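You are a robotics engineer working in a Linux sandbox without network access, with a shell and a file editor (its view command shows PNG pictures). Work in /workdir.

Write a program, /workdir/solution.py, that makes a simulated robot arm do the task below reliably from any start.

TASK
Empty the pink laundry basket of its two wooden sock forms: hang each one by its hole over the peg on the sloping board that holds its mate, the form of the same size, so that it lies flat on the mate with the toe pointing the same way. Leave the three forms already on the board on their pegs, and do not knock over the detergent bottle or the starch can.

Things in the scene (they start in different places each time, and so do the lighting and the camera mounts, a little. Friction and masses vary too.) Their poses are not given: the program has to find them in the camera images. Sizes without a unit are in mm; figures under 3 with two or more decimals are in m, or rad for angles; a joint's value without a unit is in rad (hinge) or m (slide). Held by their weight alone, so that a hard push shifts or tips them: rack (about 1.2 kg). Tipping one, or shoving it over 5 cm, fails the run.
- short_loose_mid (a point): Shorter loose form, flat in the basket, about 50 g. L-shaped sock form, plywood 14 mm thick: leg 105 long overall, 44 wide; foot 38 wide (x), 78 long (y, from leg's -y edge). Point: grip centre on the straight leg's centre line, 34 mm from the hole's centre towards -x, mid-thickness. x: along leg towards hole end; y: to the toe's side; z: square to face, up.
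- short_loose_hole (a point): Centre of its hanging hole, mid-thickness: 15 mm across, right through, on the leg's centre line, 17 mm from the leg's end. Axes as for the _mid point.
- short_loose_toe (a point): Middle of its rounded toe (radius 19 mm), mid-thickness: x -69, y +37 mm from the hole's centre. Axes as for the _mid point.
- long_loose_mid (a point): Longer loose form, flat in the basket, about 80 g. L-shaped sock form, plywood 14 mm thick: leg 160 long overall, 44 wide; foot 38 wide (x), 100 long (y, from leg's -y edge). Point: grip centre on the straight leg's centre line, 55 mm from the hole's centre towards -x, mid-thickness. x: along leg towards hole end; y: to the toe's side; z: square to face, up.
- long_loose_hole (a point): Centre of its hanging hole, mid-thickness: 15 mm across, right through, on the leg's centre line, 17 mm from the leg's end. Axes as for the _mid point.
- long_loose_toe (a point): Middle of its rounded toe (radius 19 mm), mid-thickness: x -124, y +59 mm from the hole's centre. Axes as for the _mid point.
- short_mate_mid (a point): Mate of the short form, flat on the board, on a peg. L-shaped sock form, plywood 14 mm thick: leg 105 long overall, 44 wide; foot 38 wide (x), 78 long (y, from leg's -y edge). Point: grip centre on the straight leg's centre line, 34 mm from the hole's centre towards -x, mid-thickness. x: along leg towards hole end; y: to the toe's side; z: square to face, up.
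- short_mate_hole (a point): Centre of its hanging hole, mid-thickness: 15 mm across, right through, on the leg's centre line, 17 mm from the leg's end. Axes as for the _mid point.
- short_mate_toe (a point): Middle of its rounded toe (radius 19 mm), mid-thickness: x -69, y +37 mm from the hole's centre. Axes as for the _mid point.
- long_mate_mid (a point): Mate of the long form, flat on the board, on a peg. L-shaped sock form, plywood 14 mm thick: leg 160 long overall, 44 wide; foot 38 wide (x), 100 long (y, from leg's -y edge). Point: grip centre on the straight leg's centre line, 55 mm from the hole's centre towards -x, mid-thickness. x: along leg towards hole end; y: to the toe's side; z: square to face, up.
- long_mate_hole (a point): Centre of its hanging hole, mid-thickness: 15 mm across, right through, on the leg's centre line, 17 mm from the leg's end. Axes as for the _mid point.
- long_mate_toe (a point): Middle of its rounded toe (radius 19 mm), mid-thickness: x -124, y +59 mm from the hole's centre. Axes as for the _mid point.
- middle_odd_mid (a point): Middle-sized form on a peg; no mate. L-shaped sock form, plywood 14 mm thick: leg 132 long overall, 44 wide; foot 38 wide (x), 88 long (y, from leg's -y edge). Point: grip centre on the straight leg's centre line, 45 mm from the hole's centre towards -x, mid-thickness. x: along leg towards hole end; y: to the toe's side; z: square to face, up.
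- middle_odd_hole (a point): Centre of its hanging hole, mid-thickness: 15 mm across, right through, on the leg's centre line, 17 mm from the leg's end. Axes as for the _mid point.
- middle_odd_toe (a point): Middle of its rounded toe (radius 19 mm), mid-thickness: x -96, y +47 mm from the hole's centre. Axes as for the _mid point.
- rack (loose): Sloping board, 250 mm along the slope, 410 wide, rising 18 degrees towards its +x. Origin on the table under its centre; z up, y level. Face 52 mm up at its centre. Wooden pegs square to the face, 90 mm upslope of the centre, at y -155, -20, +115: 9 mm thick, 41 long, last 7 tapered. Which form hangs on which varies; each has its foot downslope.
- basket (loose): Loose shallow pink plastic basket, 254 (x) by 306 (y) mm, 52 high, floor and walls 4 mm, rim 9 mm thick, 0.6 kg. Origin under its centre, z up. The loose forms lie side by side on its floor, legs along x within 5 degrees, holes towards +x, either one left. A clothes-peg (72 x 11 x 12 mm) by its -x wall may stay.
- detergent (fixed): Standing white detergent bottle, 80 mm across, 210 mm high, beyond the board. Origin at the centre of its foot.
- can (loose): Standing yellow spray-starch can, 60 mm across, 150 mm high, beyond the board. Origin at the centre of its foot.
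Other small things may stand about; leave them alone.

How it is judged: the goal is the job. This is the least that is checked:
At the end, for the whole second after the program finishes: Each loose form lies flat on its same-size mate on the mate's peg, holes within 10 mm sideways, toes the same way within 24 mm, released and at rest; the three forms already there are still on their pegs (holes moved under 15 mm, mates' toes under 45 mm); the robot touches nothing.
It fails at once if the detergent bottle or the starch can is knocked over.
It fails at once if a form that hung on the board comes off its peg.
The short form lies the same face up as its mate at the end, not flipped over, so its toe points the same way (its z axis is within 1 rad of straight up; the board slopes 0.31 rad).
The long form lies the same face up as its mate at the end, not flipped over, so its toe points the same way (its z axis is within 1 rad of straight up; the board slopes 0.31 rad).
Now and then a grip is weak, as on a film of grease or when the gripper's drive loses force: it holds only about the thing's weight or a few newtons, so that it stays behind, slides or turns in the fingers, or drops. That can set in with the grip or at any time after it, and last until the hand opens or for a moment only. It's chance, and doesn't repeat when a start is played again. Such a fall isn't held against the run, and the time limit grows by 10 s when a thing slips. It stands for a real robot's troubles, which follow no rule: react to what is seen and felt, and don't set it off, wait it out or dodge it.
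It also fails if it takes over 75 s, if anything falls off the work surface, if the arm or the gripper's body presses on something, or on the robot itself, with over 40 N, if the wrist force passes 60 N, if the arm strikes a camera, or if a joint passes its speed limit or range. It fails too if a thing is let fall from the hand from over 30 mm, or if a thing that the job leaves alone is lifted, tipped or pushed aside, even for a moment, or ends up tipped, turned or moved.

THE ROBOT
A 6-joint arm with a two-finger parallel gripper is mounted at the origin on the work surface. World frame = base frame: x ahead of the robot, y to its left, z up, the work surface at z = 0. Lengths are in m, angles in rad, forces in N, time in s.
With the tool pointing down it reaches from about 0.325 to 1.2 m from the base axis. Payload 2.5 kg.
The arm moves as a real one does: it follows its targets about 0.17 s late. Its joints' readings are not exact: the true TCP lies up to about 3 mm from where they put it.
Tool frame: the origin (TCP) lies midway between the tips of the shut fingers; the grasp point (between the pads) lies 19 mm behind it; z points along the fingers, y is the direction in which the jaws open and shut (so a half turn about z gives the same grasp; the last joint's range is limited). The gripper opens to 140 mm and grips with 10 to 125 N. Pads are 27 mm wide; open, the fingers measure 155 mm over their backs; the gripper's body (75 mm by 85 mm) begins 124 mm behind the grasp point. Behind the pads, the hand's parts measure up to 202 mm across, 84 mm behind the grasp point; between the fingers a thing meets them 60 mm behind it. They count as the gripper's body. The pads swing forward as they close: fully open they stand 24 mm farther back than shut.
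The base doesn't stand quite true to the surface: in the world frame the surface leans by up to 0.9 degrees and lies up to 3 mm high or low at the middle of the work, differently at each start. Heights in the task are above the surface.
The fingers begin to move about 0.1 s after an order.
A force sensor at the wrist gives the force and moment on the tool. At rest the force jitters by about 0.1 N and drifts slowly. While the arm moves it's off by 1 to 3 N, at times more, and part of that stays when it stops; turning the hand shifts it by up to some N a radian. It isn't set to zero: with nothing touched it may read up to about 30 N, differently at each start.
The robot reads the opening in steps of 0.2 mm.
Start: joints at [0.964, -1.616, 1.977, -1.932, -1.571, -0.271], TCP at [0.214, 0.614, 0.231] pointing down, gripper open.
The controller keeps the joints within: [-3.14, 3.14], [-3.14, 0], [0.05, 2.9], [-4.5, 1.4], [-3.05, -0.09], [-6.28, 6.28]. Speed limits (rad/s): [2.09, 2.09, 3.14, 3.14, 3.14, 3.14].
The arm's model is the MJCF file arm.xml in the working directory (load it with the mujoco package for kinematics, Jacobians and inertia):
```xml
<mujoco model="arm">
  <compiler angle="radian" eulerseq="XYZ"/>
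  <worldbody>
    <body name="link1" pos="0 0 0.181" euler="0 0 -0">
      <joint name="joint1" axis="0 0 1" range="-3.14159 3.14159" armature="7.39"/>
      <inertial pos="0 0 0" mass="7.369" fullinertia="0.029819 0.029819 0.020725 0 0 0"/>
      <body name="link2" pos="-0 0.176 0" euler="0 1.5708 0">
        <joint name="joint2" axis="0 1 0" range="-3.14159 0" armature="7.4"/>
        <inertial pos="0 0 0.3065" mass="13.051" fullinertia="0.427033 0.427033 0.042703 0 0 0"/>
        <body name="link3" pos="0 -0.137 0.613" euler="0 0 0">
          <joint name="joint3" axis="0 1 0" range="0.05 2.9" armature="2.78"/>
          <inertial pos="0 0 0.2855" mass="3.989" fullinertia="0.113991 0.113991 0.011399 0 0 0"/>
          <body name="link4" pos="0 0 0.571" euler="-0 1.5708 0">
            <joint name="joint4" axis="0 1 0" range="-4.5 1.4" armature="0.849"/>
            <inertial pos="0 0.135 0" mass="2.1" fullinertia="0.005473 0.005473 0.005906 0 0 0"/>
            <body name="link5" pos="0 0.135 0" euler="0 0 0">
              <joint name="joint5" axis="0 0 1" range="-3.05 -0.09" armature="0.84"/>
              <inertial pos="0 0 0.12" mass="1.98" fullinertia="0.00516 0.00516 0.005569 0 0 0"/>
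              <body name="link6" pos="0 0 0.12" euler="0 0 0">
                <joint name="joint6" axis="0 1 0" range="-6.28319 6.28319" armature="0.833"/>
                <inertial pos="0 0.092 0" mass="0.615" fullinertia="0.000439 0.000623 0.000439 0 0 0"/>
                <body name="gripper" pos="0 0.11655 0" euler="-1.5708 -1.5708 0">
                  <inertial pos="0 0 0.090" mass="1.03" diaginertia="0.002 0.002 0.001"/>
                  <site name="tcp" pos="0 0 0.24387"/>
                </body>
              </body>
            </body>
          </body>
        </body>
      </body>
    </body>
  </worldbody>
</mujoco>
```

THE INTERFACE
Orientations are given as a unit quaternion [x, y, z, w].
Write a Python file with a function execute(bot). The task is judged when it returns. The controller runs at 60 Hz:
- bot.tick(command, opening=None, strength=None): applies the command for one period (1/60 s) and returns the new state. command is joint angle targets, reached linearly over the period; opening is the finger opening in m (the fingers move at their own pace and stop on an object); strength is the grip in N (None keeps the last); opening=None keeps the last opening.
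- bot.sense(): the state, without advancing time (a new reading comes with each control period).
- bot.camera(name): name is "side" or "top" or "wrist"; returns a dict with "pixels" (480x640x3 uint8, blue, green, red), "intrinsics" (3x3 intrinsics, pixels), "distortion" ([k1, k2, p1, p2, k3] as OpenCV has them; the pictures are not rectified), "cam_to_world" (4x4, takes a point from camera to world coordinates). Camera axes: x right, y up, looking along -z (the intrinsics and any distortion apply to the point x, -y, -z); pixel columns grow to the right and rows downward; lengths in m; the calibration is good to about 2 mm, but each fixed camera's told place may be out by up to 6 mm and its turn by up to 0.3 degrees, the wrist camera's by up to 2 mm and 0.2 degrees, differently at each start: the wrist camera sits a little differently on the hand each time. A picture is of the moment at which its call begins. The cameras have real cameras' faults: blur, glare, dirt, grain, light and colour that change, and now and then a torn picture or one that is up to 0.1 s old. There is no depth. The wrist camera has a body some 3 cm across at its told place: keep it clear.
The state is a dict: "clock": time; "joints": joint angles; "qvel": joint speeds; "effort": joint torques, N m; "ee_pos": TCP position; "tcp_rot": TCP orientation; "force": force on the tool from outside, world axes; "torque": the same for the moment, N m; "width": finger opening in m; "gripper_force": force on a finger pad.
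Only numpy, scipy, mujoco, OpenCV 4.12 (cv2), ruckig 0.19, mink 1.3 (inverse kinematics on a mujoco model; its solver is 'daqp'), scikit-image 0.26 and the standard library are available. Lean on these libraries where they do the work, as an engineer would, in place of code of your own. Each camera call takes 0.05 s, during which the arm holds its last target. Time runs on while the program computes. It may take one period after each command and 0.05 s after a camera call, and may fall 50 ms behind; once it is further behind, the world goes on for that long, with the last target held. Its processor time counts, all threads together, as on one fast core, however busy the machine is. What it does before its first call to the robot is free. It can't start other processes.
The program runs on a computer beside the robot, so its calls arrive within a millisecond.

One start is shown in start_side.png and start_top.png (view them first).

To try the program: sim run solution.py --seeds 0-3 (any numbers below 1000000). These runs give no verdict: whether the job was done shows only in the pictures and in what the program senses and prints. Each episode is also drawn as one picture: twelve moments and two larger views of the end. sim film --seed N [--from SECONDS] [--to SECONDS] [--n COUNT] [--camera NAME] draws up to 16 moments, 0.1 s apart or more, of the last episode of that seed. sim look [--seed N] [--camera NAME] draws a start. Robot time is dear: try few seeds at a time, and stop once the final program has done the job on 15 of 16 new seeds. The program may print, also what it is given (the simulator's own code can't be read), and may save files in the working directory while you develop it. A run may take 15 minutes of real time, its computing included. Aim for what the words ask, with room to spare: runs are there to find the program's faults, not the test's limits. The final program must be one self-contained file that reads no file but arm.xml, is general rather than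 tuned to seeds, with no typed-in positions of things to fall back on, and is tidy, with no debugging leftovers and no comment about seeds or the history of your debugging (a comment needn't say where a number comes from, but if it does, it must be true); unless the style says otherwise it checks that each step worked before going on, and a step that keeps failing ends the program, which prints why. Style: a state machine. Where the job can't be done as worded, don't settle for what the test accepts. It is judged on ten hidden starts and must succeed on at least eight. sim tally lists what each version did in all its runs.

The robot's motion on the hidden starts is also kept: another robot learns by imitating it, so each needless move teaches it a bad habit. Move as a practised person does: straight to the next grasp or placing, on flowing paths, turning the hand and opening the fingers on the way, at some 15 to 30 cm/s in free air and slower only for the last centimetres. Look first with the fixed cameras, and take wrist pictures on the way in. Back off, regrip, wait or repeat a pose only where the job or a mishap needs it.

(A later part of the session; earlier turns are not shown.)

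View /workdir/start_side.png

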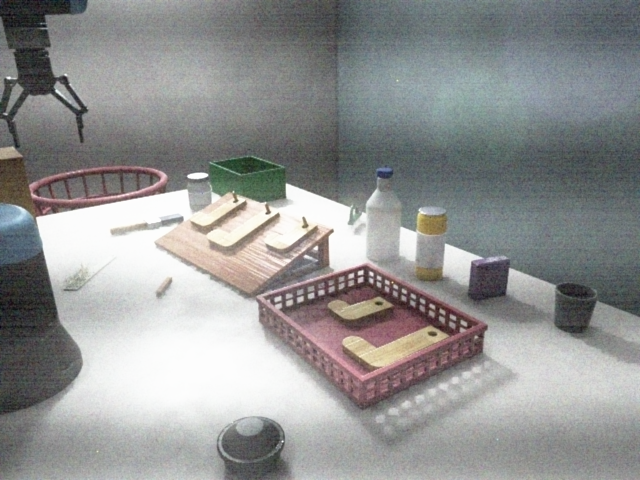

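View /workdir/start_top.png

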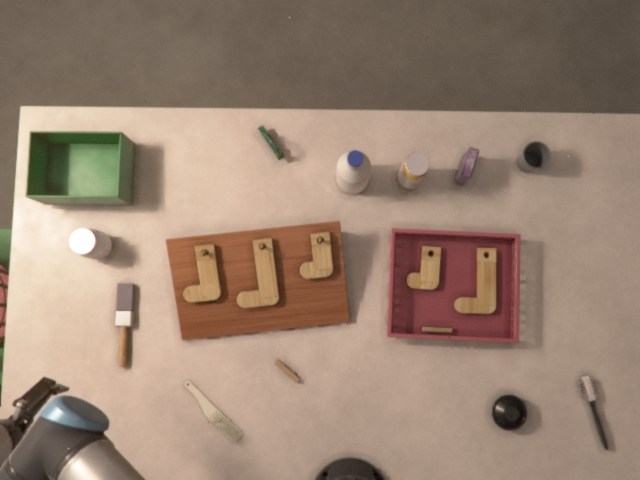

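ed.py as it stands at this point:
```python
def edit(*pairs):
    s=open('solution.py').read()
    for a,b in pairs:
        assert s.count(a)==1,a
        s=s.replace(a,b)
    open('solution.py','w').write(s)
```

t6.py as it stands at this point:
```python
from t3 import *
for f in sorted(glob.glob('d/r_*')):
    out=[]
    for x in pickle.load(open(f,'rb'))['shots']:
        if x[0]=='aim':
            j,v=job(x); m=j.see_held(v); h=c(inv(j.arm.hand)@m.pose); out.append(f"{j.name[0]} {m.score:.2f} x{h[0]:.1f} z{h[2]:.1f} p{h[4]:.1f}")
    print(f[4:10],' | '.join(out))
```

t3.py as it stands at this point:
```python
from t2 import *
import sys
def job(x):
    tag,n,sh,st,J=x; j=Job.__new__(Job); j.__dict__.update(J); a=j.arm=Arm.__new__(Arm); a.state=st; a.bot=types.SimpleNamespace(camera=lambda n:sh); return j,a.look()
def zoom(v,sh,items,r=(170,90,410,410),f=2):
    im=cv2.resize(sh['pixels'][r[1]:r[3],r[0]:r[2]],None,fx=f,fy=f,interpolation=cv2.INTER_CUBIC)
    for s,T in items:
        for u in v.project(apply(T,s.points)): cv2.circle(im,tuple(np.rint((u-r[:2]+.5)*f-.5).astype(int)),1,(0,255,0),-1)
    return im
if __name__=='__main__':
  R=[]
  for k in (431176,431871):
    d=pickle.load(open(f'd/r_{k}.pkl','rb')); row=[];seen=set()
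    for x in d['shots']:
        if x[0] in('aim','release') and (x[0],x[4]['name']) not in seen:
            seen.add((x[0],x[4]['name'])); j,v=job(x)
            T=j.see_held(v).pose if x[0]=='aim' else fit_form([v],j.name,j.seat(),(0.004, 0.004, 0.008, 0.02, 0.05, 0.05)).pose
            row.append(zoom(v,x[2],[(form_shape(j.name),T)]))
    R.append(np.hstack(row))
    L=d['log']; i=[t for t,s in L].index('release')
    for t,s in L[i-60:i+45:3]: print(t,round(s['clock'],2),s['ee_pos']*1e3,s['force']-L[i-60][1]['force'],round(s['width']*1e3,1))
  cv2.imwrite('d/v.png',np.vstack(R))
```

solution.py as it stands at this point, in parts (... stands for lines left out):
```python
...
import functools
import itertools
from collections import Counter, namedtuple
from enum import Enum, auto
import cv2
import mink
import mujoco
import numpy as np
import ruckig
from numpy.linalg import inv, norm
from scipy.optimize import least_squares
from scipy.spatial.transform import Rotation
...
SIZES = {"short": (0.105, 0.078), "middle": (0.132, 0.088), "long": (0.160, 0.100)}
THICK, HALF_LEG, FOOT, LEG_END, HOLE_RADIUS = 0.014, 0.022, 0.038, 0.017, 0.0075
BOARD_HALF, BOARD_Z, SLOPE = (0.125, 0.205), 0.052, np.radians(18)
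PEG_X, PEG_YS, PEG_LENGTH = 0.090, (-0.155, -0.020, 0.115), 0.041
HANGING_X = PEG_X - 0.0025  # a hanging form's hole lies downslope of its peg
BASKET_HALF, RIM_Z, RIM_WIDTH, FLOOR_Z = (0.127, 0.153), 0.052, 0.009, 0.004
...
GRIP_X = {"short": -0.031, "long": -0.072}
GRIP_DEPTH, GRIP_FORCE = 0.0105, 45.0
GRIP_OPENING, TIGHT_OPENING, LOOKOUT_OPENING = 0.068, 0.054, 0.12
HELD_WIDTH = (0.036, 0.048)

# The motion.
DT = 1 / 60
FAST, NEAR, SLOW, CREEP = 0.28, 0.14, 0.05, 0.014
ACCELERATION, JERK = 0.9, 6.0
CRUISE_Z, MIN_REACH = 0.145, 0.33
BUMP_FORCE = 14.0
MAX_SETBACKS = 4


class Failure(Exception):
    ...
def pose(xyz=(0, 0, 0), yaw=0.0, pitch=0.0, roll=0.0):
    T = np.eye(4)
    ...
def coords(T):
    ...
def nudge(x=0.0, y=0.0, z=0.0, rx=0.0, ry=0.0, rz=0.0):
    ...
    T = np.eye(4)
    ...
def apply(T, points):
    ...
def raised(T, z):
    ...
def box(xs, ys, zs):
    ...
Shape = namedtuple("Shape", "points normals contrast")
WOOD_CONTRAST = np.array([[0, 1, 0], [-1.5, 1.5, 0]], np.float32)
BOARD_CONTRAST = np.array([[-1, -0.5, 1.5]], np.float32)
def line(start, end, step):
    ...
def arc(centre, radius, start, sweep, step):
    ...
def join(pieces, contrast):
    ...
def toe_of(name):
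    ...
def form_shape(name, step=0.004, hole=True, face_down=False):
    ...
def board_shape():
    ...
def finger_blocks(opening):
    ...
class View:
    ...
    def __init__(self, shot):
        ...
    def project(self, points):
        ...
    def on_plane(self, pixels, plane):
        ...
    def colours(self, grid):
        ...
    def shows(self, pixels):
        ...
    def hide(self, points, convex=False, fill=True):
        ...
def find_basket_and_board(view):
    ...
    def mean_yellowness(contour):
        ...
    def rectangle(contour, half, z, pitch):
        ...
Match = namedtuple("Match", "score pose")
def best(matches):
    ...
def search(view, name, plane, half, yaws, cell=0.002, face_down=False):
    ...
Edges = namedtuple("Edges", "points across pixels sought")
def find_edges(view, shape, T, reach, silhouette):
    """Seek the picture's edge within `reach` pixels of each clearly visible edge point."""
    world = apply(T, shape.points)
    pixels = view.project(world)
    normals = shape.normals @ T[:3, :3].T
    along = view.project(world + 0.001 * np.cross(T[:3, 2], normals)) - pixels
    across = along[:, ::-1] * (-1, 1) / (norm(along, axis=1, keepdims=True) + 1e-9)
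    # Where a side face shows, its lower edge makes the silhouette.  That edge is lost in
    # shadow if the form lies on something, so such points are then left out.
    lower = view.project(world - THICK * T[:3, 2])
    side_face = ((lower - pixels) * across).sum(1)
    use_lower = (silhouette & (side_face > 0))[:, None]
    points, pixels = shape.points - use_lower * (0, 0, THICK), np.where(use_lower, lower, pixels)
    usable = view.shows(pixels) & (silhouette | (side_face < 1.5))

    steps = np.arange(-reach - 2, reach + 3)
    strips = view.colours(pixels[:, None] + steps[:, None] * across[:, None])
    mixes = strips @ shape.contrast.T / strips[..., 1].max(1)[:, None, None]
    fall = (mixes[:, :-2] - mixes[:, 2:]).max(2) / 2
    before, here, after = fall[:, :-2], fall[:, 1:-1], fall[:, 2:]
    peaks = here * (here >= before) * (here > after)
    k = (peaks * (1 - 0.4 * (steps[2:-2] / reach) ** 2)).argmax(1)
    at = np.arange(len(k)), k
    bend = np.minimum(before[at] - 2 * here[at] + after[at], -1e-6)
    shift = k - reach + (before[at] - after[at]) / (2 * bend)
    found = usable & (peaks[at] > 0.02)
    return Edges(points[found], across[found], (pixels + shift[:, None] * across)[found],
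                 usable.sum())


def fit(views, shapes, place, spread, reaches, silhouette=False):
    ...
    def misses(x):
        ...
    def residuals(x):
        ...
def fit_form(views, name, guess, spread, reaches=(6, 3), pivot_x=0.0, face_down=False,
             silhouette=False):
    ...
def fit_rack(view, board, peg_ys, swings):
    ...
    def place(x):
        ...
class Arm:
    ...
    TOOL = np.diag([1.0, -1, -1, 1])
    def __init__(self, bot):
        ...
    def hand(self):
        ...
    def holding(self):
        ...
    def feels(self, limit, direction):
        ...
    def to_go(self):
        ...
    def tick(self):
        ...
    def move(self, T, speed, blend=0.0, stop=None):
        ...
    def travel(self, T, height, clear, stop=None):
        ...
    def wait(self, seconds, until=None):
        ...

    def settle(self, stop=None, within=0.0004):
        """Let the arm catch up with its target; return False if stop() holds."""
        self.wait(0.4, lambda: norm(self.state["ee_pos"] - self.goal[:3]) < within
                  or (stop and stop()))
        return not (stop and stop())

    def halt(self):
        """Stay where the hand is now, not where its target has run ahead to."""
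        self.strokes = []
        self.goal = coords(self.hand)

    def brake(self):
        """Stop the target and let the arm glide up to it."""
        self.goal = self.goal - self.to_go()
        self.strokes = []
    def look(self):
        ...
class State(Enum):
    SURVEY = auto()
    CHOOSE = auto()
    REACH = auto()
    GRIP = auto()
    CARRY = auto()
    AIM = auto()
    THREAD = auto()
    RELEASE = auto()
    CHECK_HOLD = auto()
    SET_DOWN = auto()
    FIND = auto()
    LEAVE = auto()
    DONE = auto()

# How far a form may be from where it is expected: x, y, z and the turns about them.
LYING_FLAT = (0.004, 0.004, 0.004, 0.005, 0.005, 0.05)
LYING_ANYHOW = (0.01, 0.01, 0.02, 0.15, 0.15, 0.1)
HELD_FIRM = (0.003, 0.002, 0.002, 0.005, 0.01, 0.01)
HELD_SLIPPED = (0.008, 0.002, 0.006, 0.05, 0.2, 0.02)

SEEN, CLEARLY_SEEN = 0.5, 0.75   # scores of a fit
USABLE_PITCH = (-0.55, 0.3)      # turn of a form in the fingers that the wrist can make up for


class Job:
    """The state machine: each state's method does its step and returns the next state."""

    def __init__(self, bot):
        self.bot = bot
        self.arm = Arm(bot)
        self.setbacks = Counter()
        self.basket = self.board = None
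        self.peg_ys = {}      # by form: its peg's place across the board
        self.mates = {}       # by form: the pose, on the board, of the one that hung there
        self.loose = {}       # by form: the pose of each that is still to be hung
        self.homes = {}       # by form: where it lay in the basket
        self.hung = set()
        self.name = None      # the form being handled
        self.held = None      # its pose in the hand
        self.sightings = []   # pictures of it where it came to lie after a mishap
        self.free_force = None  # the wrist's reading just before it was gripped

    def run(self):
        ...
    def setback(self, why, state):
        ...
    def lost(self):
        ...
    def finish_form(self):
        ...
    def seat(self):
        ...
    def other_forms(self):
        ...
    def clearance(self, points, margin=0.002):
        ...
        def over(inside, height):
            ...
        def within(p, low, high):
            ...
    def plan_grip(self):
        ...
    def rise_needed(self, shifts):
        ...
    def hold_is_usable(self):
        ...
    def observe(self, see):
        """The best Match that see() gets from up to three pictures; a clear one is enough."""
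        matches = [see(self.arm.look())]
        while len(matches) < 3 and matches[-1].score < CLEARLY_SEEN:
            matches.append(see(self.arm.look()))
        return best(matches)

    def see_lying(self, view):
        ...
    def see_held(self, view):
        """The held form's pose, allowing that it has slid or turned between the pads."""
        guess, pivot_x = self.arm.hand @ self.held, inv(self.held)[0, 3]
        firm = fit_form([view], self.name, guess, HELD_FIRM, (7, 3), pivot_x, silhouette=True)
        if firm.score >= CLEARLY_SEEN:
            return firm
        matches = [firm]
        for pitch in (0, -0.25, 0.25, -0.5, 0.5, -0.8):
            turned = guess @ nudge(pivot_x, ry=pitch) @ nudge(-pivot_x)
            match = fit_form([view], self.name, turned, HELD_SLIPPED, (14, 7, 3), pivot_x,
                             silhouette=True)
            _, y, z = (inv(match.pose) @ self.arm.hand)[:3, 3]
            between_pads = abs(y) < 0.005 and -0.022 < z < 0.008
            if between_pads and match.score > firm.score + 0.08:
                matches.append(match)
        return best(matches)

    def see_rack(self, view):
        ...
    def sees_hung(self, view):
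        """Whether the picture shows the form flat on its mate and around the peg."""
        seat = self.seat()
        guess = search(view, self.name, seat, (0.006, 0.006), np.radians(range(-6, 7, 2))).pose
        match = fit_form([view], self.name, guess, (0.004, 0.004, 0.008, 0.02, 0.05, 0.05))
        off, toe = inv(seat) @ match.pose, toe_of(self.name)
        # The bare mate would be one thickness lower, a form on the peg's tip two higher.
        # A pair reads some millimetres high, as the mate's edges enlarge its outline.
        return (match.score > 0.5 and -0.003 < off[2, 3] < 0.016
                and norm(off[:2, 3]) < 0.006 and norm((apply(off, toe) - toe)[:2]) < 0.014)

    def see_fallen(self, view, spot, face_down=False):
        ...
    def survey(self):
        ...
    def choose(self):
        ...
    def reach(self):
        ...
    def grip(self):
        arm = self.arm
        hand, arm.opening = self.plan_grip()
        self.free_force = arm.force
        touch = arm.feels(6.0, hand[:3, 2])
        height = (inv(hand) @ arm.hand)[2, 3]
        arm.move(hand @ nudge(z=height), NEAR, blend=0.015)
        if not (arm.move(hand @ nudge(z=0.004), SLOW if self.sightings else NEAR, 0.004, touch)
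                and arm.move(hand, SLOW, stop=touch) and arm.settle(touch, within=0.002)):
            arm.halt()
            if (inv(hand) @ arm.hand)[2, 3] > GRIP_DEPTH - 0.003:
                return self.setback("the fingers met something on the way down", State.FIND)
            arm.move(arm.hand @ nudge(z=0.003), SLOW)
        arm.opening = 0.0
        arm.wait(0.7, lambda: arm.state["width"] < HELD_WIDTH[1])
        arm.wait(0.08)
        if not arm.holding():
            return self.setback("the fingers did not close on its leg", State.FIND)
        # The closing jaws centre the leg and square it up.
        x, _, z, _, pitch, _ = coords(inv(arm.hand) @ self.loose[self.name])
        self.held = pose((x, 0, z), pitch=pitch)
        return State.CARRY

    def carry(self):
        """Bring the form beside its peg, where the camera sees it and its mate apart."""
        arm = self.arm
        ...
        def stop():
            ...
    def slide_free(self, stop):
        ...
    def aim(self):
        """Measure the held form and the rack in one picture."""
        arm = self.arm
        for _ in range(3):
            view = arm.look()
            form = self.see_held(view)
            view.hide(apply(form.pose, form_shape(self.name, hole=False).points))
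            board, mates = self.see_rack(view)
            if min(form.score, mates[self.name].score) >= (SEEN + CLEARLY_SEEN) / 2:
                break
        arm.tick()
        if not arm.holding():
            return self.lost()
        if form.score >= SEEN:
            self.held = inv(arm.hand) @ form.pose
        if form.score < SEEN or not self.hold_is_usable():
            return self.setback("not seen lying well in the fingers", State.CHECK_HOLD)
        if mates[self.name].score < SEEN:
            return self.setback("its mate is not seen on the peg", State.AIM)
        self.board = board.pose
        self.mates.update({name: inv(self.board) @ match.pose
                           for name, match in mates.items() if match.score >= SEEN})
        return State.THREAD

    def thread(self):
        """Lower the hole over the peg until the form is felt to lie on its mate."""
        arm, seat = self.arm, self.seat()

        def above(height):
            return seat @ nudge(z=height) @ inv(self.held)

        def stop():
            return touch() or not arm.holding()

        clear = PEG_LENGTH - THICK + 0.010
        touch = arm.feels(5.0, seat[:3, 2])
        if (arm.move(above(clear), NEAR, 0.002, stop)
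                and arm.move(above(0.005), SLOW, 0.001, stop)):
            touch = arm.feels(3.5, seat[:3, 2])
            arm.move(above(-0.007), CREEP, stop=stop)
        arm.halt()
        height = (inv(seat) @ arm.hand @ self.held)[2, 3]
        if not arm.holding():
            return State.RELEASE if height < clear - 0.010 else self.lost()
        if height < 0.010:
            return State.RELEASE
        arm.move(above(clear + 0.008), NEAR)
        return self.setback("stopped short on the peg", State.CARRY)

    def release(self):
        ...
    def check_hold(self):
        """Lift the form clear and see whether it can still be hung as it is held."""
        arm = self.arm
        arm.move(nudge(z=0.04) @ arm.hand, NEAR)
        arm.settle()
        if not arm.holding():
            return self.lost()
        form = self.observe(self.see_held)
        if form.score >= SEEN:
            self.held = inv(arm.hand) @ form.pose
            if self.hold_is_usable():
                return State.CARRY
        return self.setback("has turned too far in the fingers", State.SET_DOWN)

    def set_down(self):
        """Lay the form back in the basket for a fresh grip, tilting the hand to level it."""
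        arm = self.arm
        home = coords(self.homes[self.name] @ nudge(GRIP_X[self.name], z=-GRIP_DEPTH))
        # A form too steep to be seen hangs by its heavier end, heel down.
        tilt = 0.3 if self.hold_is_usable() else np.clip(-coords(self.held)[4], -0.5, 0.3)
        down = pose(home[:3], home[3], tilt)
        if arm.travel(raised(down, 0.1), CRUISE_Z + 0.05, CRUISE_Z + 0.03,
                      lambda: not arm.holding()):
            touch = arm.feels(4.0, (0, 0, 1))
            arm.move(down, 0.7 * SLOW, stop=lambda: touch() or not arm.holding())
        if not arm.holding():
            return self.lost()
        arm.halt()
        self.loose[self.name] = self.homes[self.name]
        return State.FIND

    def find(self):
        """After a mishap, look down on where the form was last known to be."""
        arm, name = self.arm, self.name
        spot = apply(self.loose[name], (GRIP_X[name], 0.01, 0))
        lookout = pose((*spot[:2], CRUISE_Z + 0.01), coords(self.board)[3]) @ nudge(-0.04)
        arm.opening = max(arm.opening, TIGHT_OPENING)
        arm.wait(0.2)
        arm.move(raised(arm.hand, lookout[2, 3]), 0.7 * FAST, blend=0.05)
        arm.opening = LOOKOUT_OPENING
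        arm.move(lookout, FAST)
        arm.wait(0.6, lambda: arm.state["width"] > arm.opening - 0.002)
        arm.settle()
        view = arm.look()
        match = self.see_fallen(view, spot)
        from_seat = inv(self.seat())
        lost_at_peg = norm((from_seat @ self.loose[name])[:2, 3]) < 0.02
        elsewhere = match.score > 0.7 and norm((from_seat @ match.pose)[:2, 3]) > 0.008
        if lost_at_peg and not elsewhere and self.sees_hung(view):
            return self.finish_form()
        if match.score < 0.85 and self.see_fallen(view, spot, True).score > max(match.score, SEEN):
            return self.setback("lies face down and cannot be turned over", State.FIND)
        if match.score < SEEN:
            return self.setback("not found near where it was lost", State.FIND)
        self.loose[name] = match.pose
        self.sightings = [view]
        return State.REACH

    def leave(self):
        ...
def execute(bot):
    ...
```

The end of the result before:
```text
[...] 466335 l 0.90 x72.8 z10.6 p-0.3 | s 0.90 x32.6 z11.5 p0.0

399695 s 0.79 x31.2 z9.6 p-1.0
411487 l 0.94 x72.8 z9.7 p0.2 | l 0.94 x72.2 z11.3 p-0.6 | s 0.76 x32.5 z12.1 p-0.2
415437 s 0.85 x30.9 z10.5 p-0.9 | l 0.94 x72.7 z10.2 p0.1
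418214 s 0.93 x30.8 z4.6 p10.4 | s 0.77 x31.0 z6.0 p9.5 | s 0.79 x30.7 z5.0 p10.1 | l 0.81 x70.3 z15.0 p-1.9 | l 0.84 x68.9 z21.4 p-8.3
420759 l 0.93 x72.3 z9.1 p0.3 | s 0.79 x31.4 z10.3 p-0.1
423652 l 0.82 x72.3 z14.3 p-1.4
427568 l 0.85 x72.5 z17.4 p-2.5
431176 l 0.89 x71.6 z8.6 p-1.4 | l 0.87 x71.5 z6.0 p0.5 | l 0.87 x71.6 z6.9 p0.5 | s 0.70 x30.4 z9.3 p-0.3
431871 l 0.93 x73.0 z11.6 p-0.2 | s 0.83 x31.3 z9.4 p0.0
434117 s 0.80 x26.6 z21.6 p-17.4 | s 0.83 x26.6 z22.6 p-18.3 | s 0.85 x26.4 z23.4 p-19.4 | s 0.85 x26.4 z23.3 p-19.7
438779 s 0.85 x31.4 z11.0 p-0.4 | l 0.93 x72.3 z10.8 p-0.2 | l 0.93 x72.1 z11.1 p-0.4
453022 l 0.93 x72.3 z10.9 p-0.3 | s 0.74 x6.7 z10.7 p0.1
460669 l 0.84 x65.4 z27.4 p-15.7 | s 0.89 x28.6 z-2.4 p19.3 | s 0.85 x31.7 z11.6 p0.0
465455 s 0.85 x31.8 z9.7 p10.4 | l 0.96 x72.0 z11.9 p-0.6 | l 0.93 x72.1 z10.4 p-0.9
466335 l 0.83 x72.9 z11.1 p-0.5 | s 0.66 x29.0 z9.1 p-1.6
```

```bash
cd /workdir; python - <<'E'
from ed import edit
edit(
('''    # Where a side face shows, its lower edge makes the silhouette.  That edge is lost in
    # shadow if the form lies on something, so such points are then left out.
''','''    # Where a side face shows, its lower edge makes the silhouette.  That edge is lost in
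    # shadow inside the hole or if the form lies on something; such points are left out.
    silhouette = silhouette & (norm(shape.points, axis=1) > 2 * HOLE_RADIUS)
'''),
('''        return self.setback("stopped short on the peg", State.CARRY)''','''        self.misses += 1
        return self.setback("stopped short on the peg",
                            State.CARRY if self.misses < 2 else State.SET_DOWN)'''),
('''        self.held = pose((x, 0, z), pitch=pitch)
''','''        self.held = pose((x, 0, z), pitch=pitch)
        self.misses = 0
'''),
('''        self.sightings = []   #''','''        self.misses = 0       # how often it has missed the peg in this grip
        self.sightings = []   #'''),
('''                return State.CARRY
        return self.setback("has turned''','''                return State.CARRY
        else:
            # A form too steep to be seen hangs by its heavier end, heel down.
            self.held = nudge(ry=-1.0) @ nudge(-GRIP_X[self.name])
        return self.setback("has turned'''),
('''        # A form too steep to be seen hangs by its heavier end, heel down.
        tilt = 0.3 if self.hold_is_usable() else np.clip(-coords(self.held)[4], -0.5, 0.3)
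        down = pose(home[:3], home[3], tilt)
''','''        down = pose(home[:3], home[3], np.clip(-coords(self.held)[4], -0.5, 0.3))
'''),
)
E
python t6.py; for i in $(seq 101 123); do sim look --seed $i --camera top; done | tail -2; python -c "
import cv2;print(cv2.imread('pics/look_1.png').shape)"; sim tally | tail -20
```

```text
399695 s 0.90 x31.1 z9.4 p-1.1
411487 l 0.98 x72.8 z9.0 p0.4 | l 0.97 x72.2 z10.8 p-0.4 | s 0.85 x32.5 z12.1 p-0.2
415437 s 0.93 x30.8 z10.4 p-0.9 | l 0.95 x72.7 z9.4 p0.3
418214 s 0.91 x30.9 z4.4 p11.0 | s 0.79 x31.1 z6.0 p9.6 | s 0.90 x31.0 z5.5 p10.8 | l 0.83 x70.3 z14.7 p-1.8 | l 0.87 x68.9 z21.5 p-8.3
420759 l 0.97 x72.3 z7.9 p0.7 | s 0.88 x31.3 z10.2 p-0.1
423652 l 0.84 x72.3 z13.7 p-1.2
427568 l 0.84 x72.6 z12.3 p-0.5
431176 l 0.97 x71.6 z7.8 p-1.2 | l 0.91 x71.5 z5.4 p0.7 | l 0.92 x71.6 z5.8 p0.8 | s 0.85 x30.3 z12.0 p-1.8
431871 l 0.92 x72.9 z10.1 p0.2 | s 0.90 x31.2 z9.1 p0.1
434117 s 0.92 x26.6 z21.7 p-17.5 | s 0.95 x26.6 z22.6 p-18.3 | s 0.77 x31.7 z20.2 p-14.1 | s 0.97 x26.4 z23.3 p-19.6
438779 s 0.88 x31.5 z10.9 p-0.3 | l 0.97 x72.3 z10.3 p0.0 | l 0.97 x72.1 z10.6 p-0.3
453022 l 0.95 x72.3 z10.2 p-0.1 | s 0.77 x5.4 z9.0 p-0.5
460669 l 0.93 x65.6 z30.4 p-16.3 | s 1.00 x28.3 z-3.7 p20.5 | s 0.85 x31.8 z11.5 p0.1
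465455 s 0.95 x31.7 z9.0 p11.2 | l 0.97 x72.0 z11.0 p-0.3 | l 0.97 x72.0 z9.9 p-0.8
466335 l 0.89 x72.8 z10.6 p-0.3 | s 0.76 x28.8 z8.2 p-1.5
picture: /workdir/pics/look_23.png
picture: /workdir/pics/look_24.png
(480, 640, 3)
version 1, probe0.py: 6 runs, on seeds 0-5; peak wrist force 0 N, highest fall 0 mm, largest shift of a thing to be left alone 0 mm
version 2, probe1.py: 4 runs, on seeds 0-3; peak wrist force 9 N, highest fall 0 mm, largest shift of a thing to be left alone 0 mm
version 3, dev.py: 4 runs, on seeds 0-3; peak wrist force 15 N, highest fall 4 mm, largest shift of a thing to be left alone 9 mm
version 4, dev.py: 4 runs, on seeds 4-7; peak wrist force 15 N, highest fall 124 mm, largest shift of a thing to be left alone 5 mm
version 5, dev.py: 4 runs, on seeds 8-11; peak wrist force 15 N, highest fall 135 mm, largest shift of a thing to be left alone 4 mm
version 6, dev.py: 3 runs, on seeds 12-14; peak wrist force 25 N, highest fall 0 mm, largest shift of a thing to be left alone 4 mm
The program as it stands hasn't run.
```

```bash
cd /workdir; python - <<'E'
from t3 import *
R=[]
for i,k in enumerate((431176,431871,420759,415437)):
    a=pickle.load(open(f'd/s{i}.pkl','rb'))['side'][0]['pixels']; d=pickle.load(open(f'd/r_{k}.pkl','rb')); b=d['shots'][-1][2]['pixels']
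    g=[cv2.equalizeHist(cv2.cvtColor(x,cv2.COLOR_BGR2GRAY)) for x in(a,b)]
    R.append(cv2.resize(np.dstack([g[0],g[0],g[1]])[140:440,110:540],None,fx=2.2,fy=2.2,interpolation=cv2.INTER_CUBIC))
    for x in d['shots']:
        if x[0]=='release': print(k,c(x[4]['board']),[c(T)[[0,1,3]] for T in x[4]['mates'].values()])
cv2.imwrite('d/v.png',np.vstack([np.hstack(R[:2]),np.hstack(R[2:])]))
E
sim tally --help
```

View /workdir/d/v.png

```text
431176 [539.6 218.   54.6  -6.1 -18.6   0.8] [array([ 87. , -19.9,  -0. ]), array([  87.3, -154.9,    0.6]), array([ 87. , 115.9,  -0. ])]
431176 [539.6 218.   54.6  -6.1 -18.6   0.8] [array([ 87. , -19.9,  -0. ]), array([  87.3, -154.9,    0.6]), array([ 87. , 115.9,  -0. ])]
431176 [539.6 218.   54.6  -6.1 -18.6   0.8] [array([ 87. , -19.9,  -0. ]), array([  87.3, -154.9,    0.6]), array([ 87. , 115.9,  -0. ])]
431176 [541.8 217.5  54.5  -6.4 -18.5   0.9] [array([ 86.9, -19.9,  -0. ]), array([  87.1, -154.7,    0.8]), array([ 86.9, 115.9,  -0.1])]
431176 [541.8 217.5  54.5  -6.4 -18.5   0.9] [array([ 86.9, -19.9,  -0. ]), array([  87.1, -154.7,    0.8]), array([ 86.9, 115.9,  -0.1])]
431176 [541.8 217.5  54.5  -6.4 -18.5   0.9] [array([ 86.9, -19.9,  -0. ]), array([  87.1, -154.7,    0.8]), array([ 86.9, 115.9,  -0.1])]
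431176 [544.4 217.7  54.4  -6.9 -18.5   0.8] [array([ 87., -20.,   0.]), array([  87.3, -154.8,    0.8]), array([ 86.8, 115.9,  -0.1])]
431176 [544.4 217.7  54.4  -6.9 -18.5   0.8] [array([ 87., -20.,   0.]), array([  87.3, -154.8,    0.8]), array([ 86.8, 115.9,  -0.1])]
431176 [544.4 217.7  54.4  -6.9 -18.5   0.8] [array([ 87., -20.,   0.]), array([  87.3, -154.8,    0.8]), array([ 86.8, 115.9,  -0.1])]
431176 [545.8 218.6  56.5  -7.1 -18.7   1.3] [array([ 87.4, -19.8,  -0.1]), array([  87.7, -155.6,    0.3]), array([ 86.8, 115.9,  -0.1])]
431871 [535.  251.   51.2   5.9 -17.9   0.4] [array([  87.4, -155.4,    0.4]), array([ 87.3, 114.6,   0.8]), array([ 87.4, -20.2,   0. ])]
431871 [536.7 251.1  53.3   6.1 -18.2   0.3] [array([  87.5, -154.9,   -0.3]), array([ 87.3, 114.6,   0.8]), array([ 87.4, -20.2,   0. ])]
420759 [523.  220.   50.8  -5.  -18.5   1. ] [array([ 87.5, -20. ,  -0. ]), array([ 87.5, 117. ,  -0. ]), array([  87.7, -155. ,   -0.3])]
420759 [523.  220.   50.8  -5.  -18.5   1. ] [array([ 87.5, -20. ,  -0. ]), array([ 87.5, 117. ,  -0. ]), array([  87.7, -155. ,   -0.3])]
420759 [522.5 219.6  51.1  -5.1 -18.7   1.1] [array([ 87.6, -19.7,  -0.3]), array([ 87.4, 114.8,   1.1]), array([  87.7, -155. ,   -0.3])]
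415437 [512.5 217.3  47.7   1.1 -19.3   0.6] [array([ 87.5, 115.6,  -0.1]), array([ 87.8, -20.2,  -0.5]), array([  86.8, -154.9,    0.5])]
415437 [512.5 217.3  47.7   1.1 -19.3   0.6] [array([ 87.5, 115.6,  -0.1]), array([ 87.8, -20.2,  -0.5]), array([  86.8, -154.9,    0.5])]
415437 [514.9 218.3  49.7   1.1 -19.4   1.2] [array([ 87.5, 115.6,  -0.1]), array([ 87.8, -20.2,  -0.5]), array([  87.6, -155.1,   -0.3])]
usage: sim tally [-h] [program]

positional arguments:
  program

options:
  -h, --help  show this help message and exit
```

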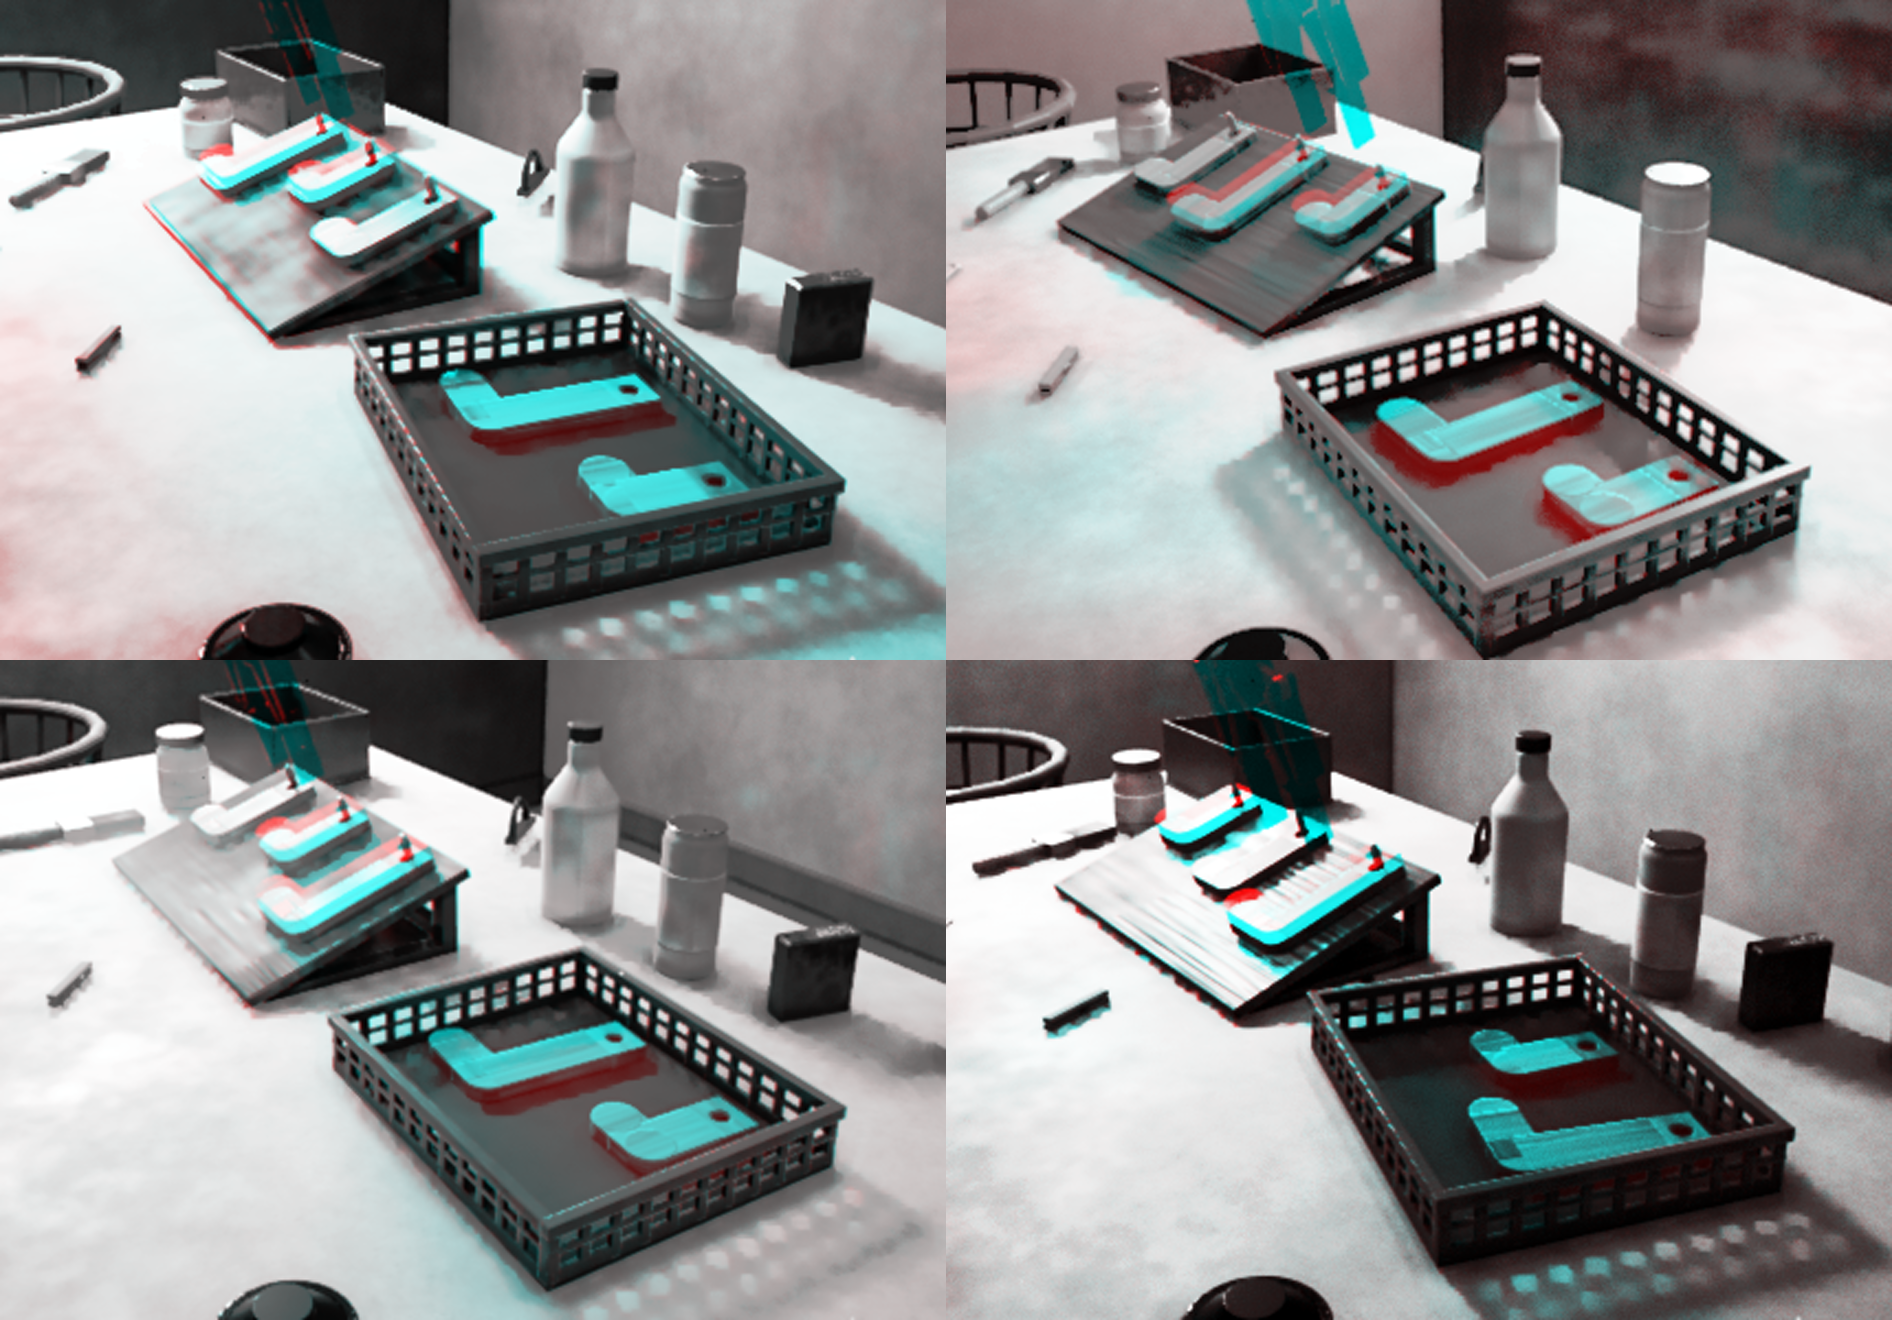

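```bash
cd /workdir; python - <<'E'
from ed import edit
edit(
("0.05, 0.014\n","0.05, 0.009\n"),
('''                and arm.move(above(0.005), SLOW, 0.001, stop)):
            touch = arm.feels(3.5, seat[:3, 2])
            arm.move(above(-0.007), CREEP, stop=stop)
        arm.halt()
''','''                and arm.move(above(0.006), SLOW, 0.001, stop)):
            # Straight down at the last, so that the touch does not push the rack along.
            touch = arm.feels(2.0, seat[:3, 2])
            arm.move(nudge(z=-0.009) @ above(0.006), CREEP, stop=stop)
        arm.halt(ease=0.001)
'''),
("if height < 0.010:","if height < THICK:"),
('''    def halt(self):
        """Stay where the hand is now, not where its target has run ahead to."""
        self.strokes = []
        self.goal = coords(self.hand)''','''    def halt(self, ease=0.0):
        """Stay `ease` above where the hand is now, not where its target has run ahead to."""
        self.strokes = []
        self.goal = coords(self.hand @ nudge(z=ease))'''),
('''        if firm.score >= CLEARLY_SEEN:
            return firm
''','''        if firm.score >= FAIRLY_SEEN and not self.misses:
            # Along the leg, where it lay when gripped is as telling as this picture.
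            slide = (inv(firm.pose) @ guess)[0, 3]
            return Match(firm.score, firm.pose @ nudge(np.clip(slide / 2, -0.001, 0.001)))
'''),
("SEEN, CLEARLY_SEEN = 0.5, 0.75   # scores of a fit\nUSABLE_PITCH = (-0.55, 0.3)      #","SEEN, FAIRLY_SEEN, CLEARLY_SEEN = 0.5, 0.68, 0.85  # scores of a fit\nUSABLE_PITCH = (-0.55, 0.3)  #"),
("matches[-1].score < CLEARLY_SEEN","matches[-1].score < FAIRLY_SEEN"),("a clear one is enough","a fair one is enough"),
("(SEEN + CLEARLY_SEEN) / 2","FAIRLY_SEEN"),
("match.score > 0.7 and","match.score > FAIRLY_SEEN and"),
("match.score > 0.5 and","match.score >= SEEN and"),
("if match.score < 0.85 and self.see_fallen(view, spot, True).score > max(match.score, SEEN):","if (match.score < CLEARLY_SEEN\n                and self.see_fallen(view, spot, face_down=True).score > max(match.score, SEEN)):"),
)
E
sed -i 's/j.__dict__.update(J);/j.__dict__.update(J); j.misses=0;/' t3.py; python t6.py
python - <<'E'
from t3 import *
d=pickle.load(open('d/s5.pkl','rb')); R=[]
for f in [f'pics/look_{i}.png' for i in range(1,25)]+['start_top.png']:
    sh=dict(d['top'][0],pixels=cv2.imread(f)); j=Job(types.SimpleNamespace(camera=lambda n:sh,sense=lambda:d['s'])); r=j.survey(); v=View(sh)
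    if r is not State.CHOOSE: print(f,r); R.append(zoom(v,sh,[],(140,200,570,380),1)); continue
    R.append(zoom(v,sh,[(form_shape(n,.012,False),T) for n,T in j.other_forms()],(140,200,570,380),1))
cv2.imwrite('d/v.png',np.vstack([np.hstack(R[i:i+4]) for i in range(0,24,4)]))
E
```

View /workdir/d/v.png

```text
399695 s 0.90 x30.9 z9.4 p-1.1
411487 l 0.98 x72.1 z9.0 p0.4 | l 0.97 x71.8 z10.7 p-0.4 | s 0.85 x32.7 z12.1 p-0.2
415437 s 0.93 x30.7 z10.4 p-0.9 | l 0.95 x72.1 z9.4 p0.3
418214 s 0.68 x30.2 z9.8 p0.7 | s 0.79 x31.0 z6.0 p9.6 | s 0.72 x30.7 z5.2 p10.1 | l 0.83 x71.1 z14.8 p-1.8 | l 0.69 x70.1 z16.5 p-2.7
420759 l 0.97 x71.9 z7.9 p0.7 | s 0.88 x31.0 z10.2 p-0.1
423652 l 0.84 x71.9 z13.7 p-1.2
427568 l 0.84 x72.1 z12.3 p-0.5
431176 l 0.97 x71.6 z7.8 p-1.2 | l 0.91 x71.5 z5.4 p0.7 | l 0.92 x71.6 z5.8 p0.8 | s 0.73 x30.4 z9.5 p-0.5
431871 l 0.92 x72.2 z10.1 p0.2 | s 0.90 x30.9 z9.1 p0.1
434117 s 0.92 x26.6 z21.7 p-17.5 | s 0.95 x26.6 z22.6 p-18.3 | s 0.77 x32.7 z20.5 p-14.1 | s 0.97 x26.4 z23.3 p-19.6
438779 s 0.88 x31.0 z10.9 p-0.3 | l 0.97 x72.0 z10.3 p0.0 | l 0.97 x71.8 z10.6 p-0.3
453022 l 0.95 x72.0 z10.2 p-0.1 | s 0.77 x6.0 z9.0 p-0.5
460669 l 0.93 x65.6 z30.4 p-16.3 | s 1.00 x28.3 z-3.7 p20.5 | s 0.85 x31.3 z11.5 p0.1
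465455 s 0.71 x30.2 z8.4 p-1.1 | l 0.97 x71.9 z11.0 p-0.3 | l 0.97 x71.8 z9.9 p-0.8
466335 l 0.89 x72.2 z10.6 p-0.3 | s 0.76 x29.6 z8.2 p-1.5
```

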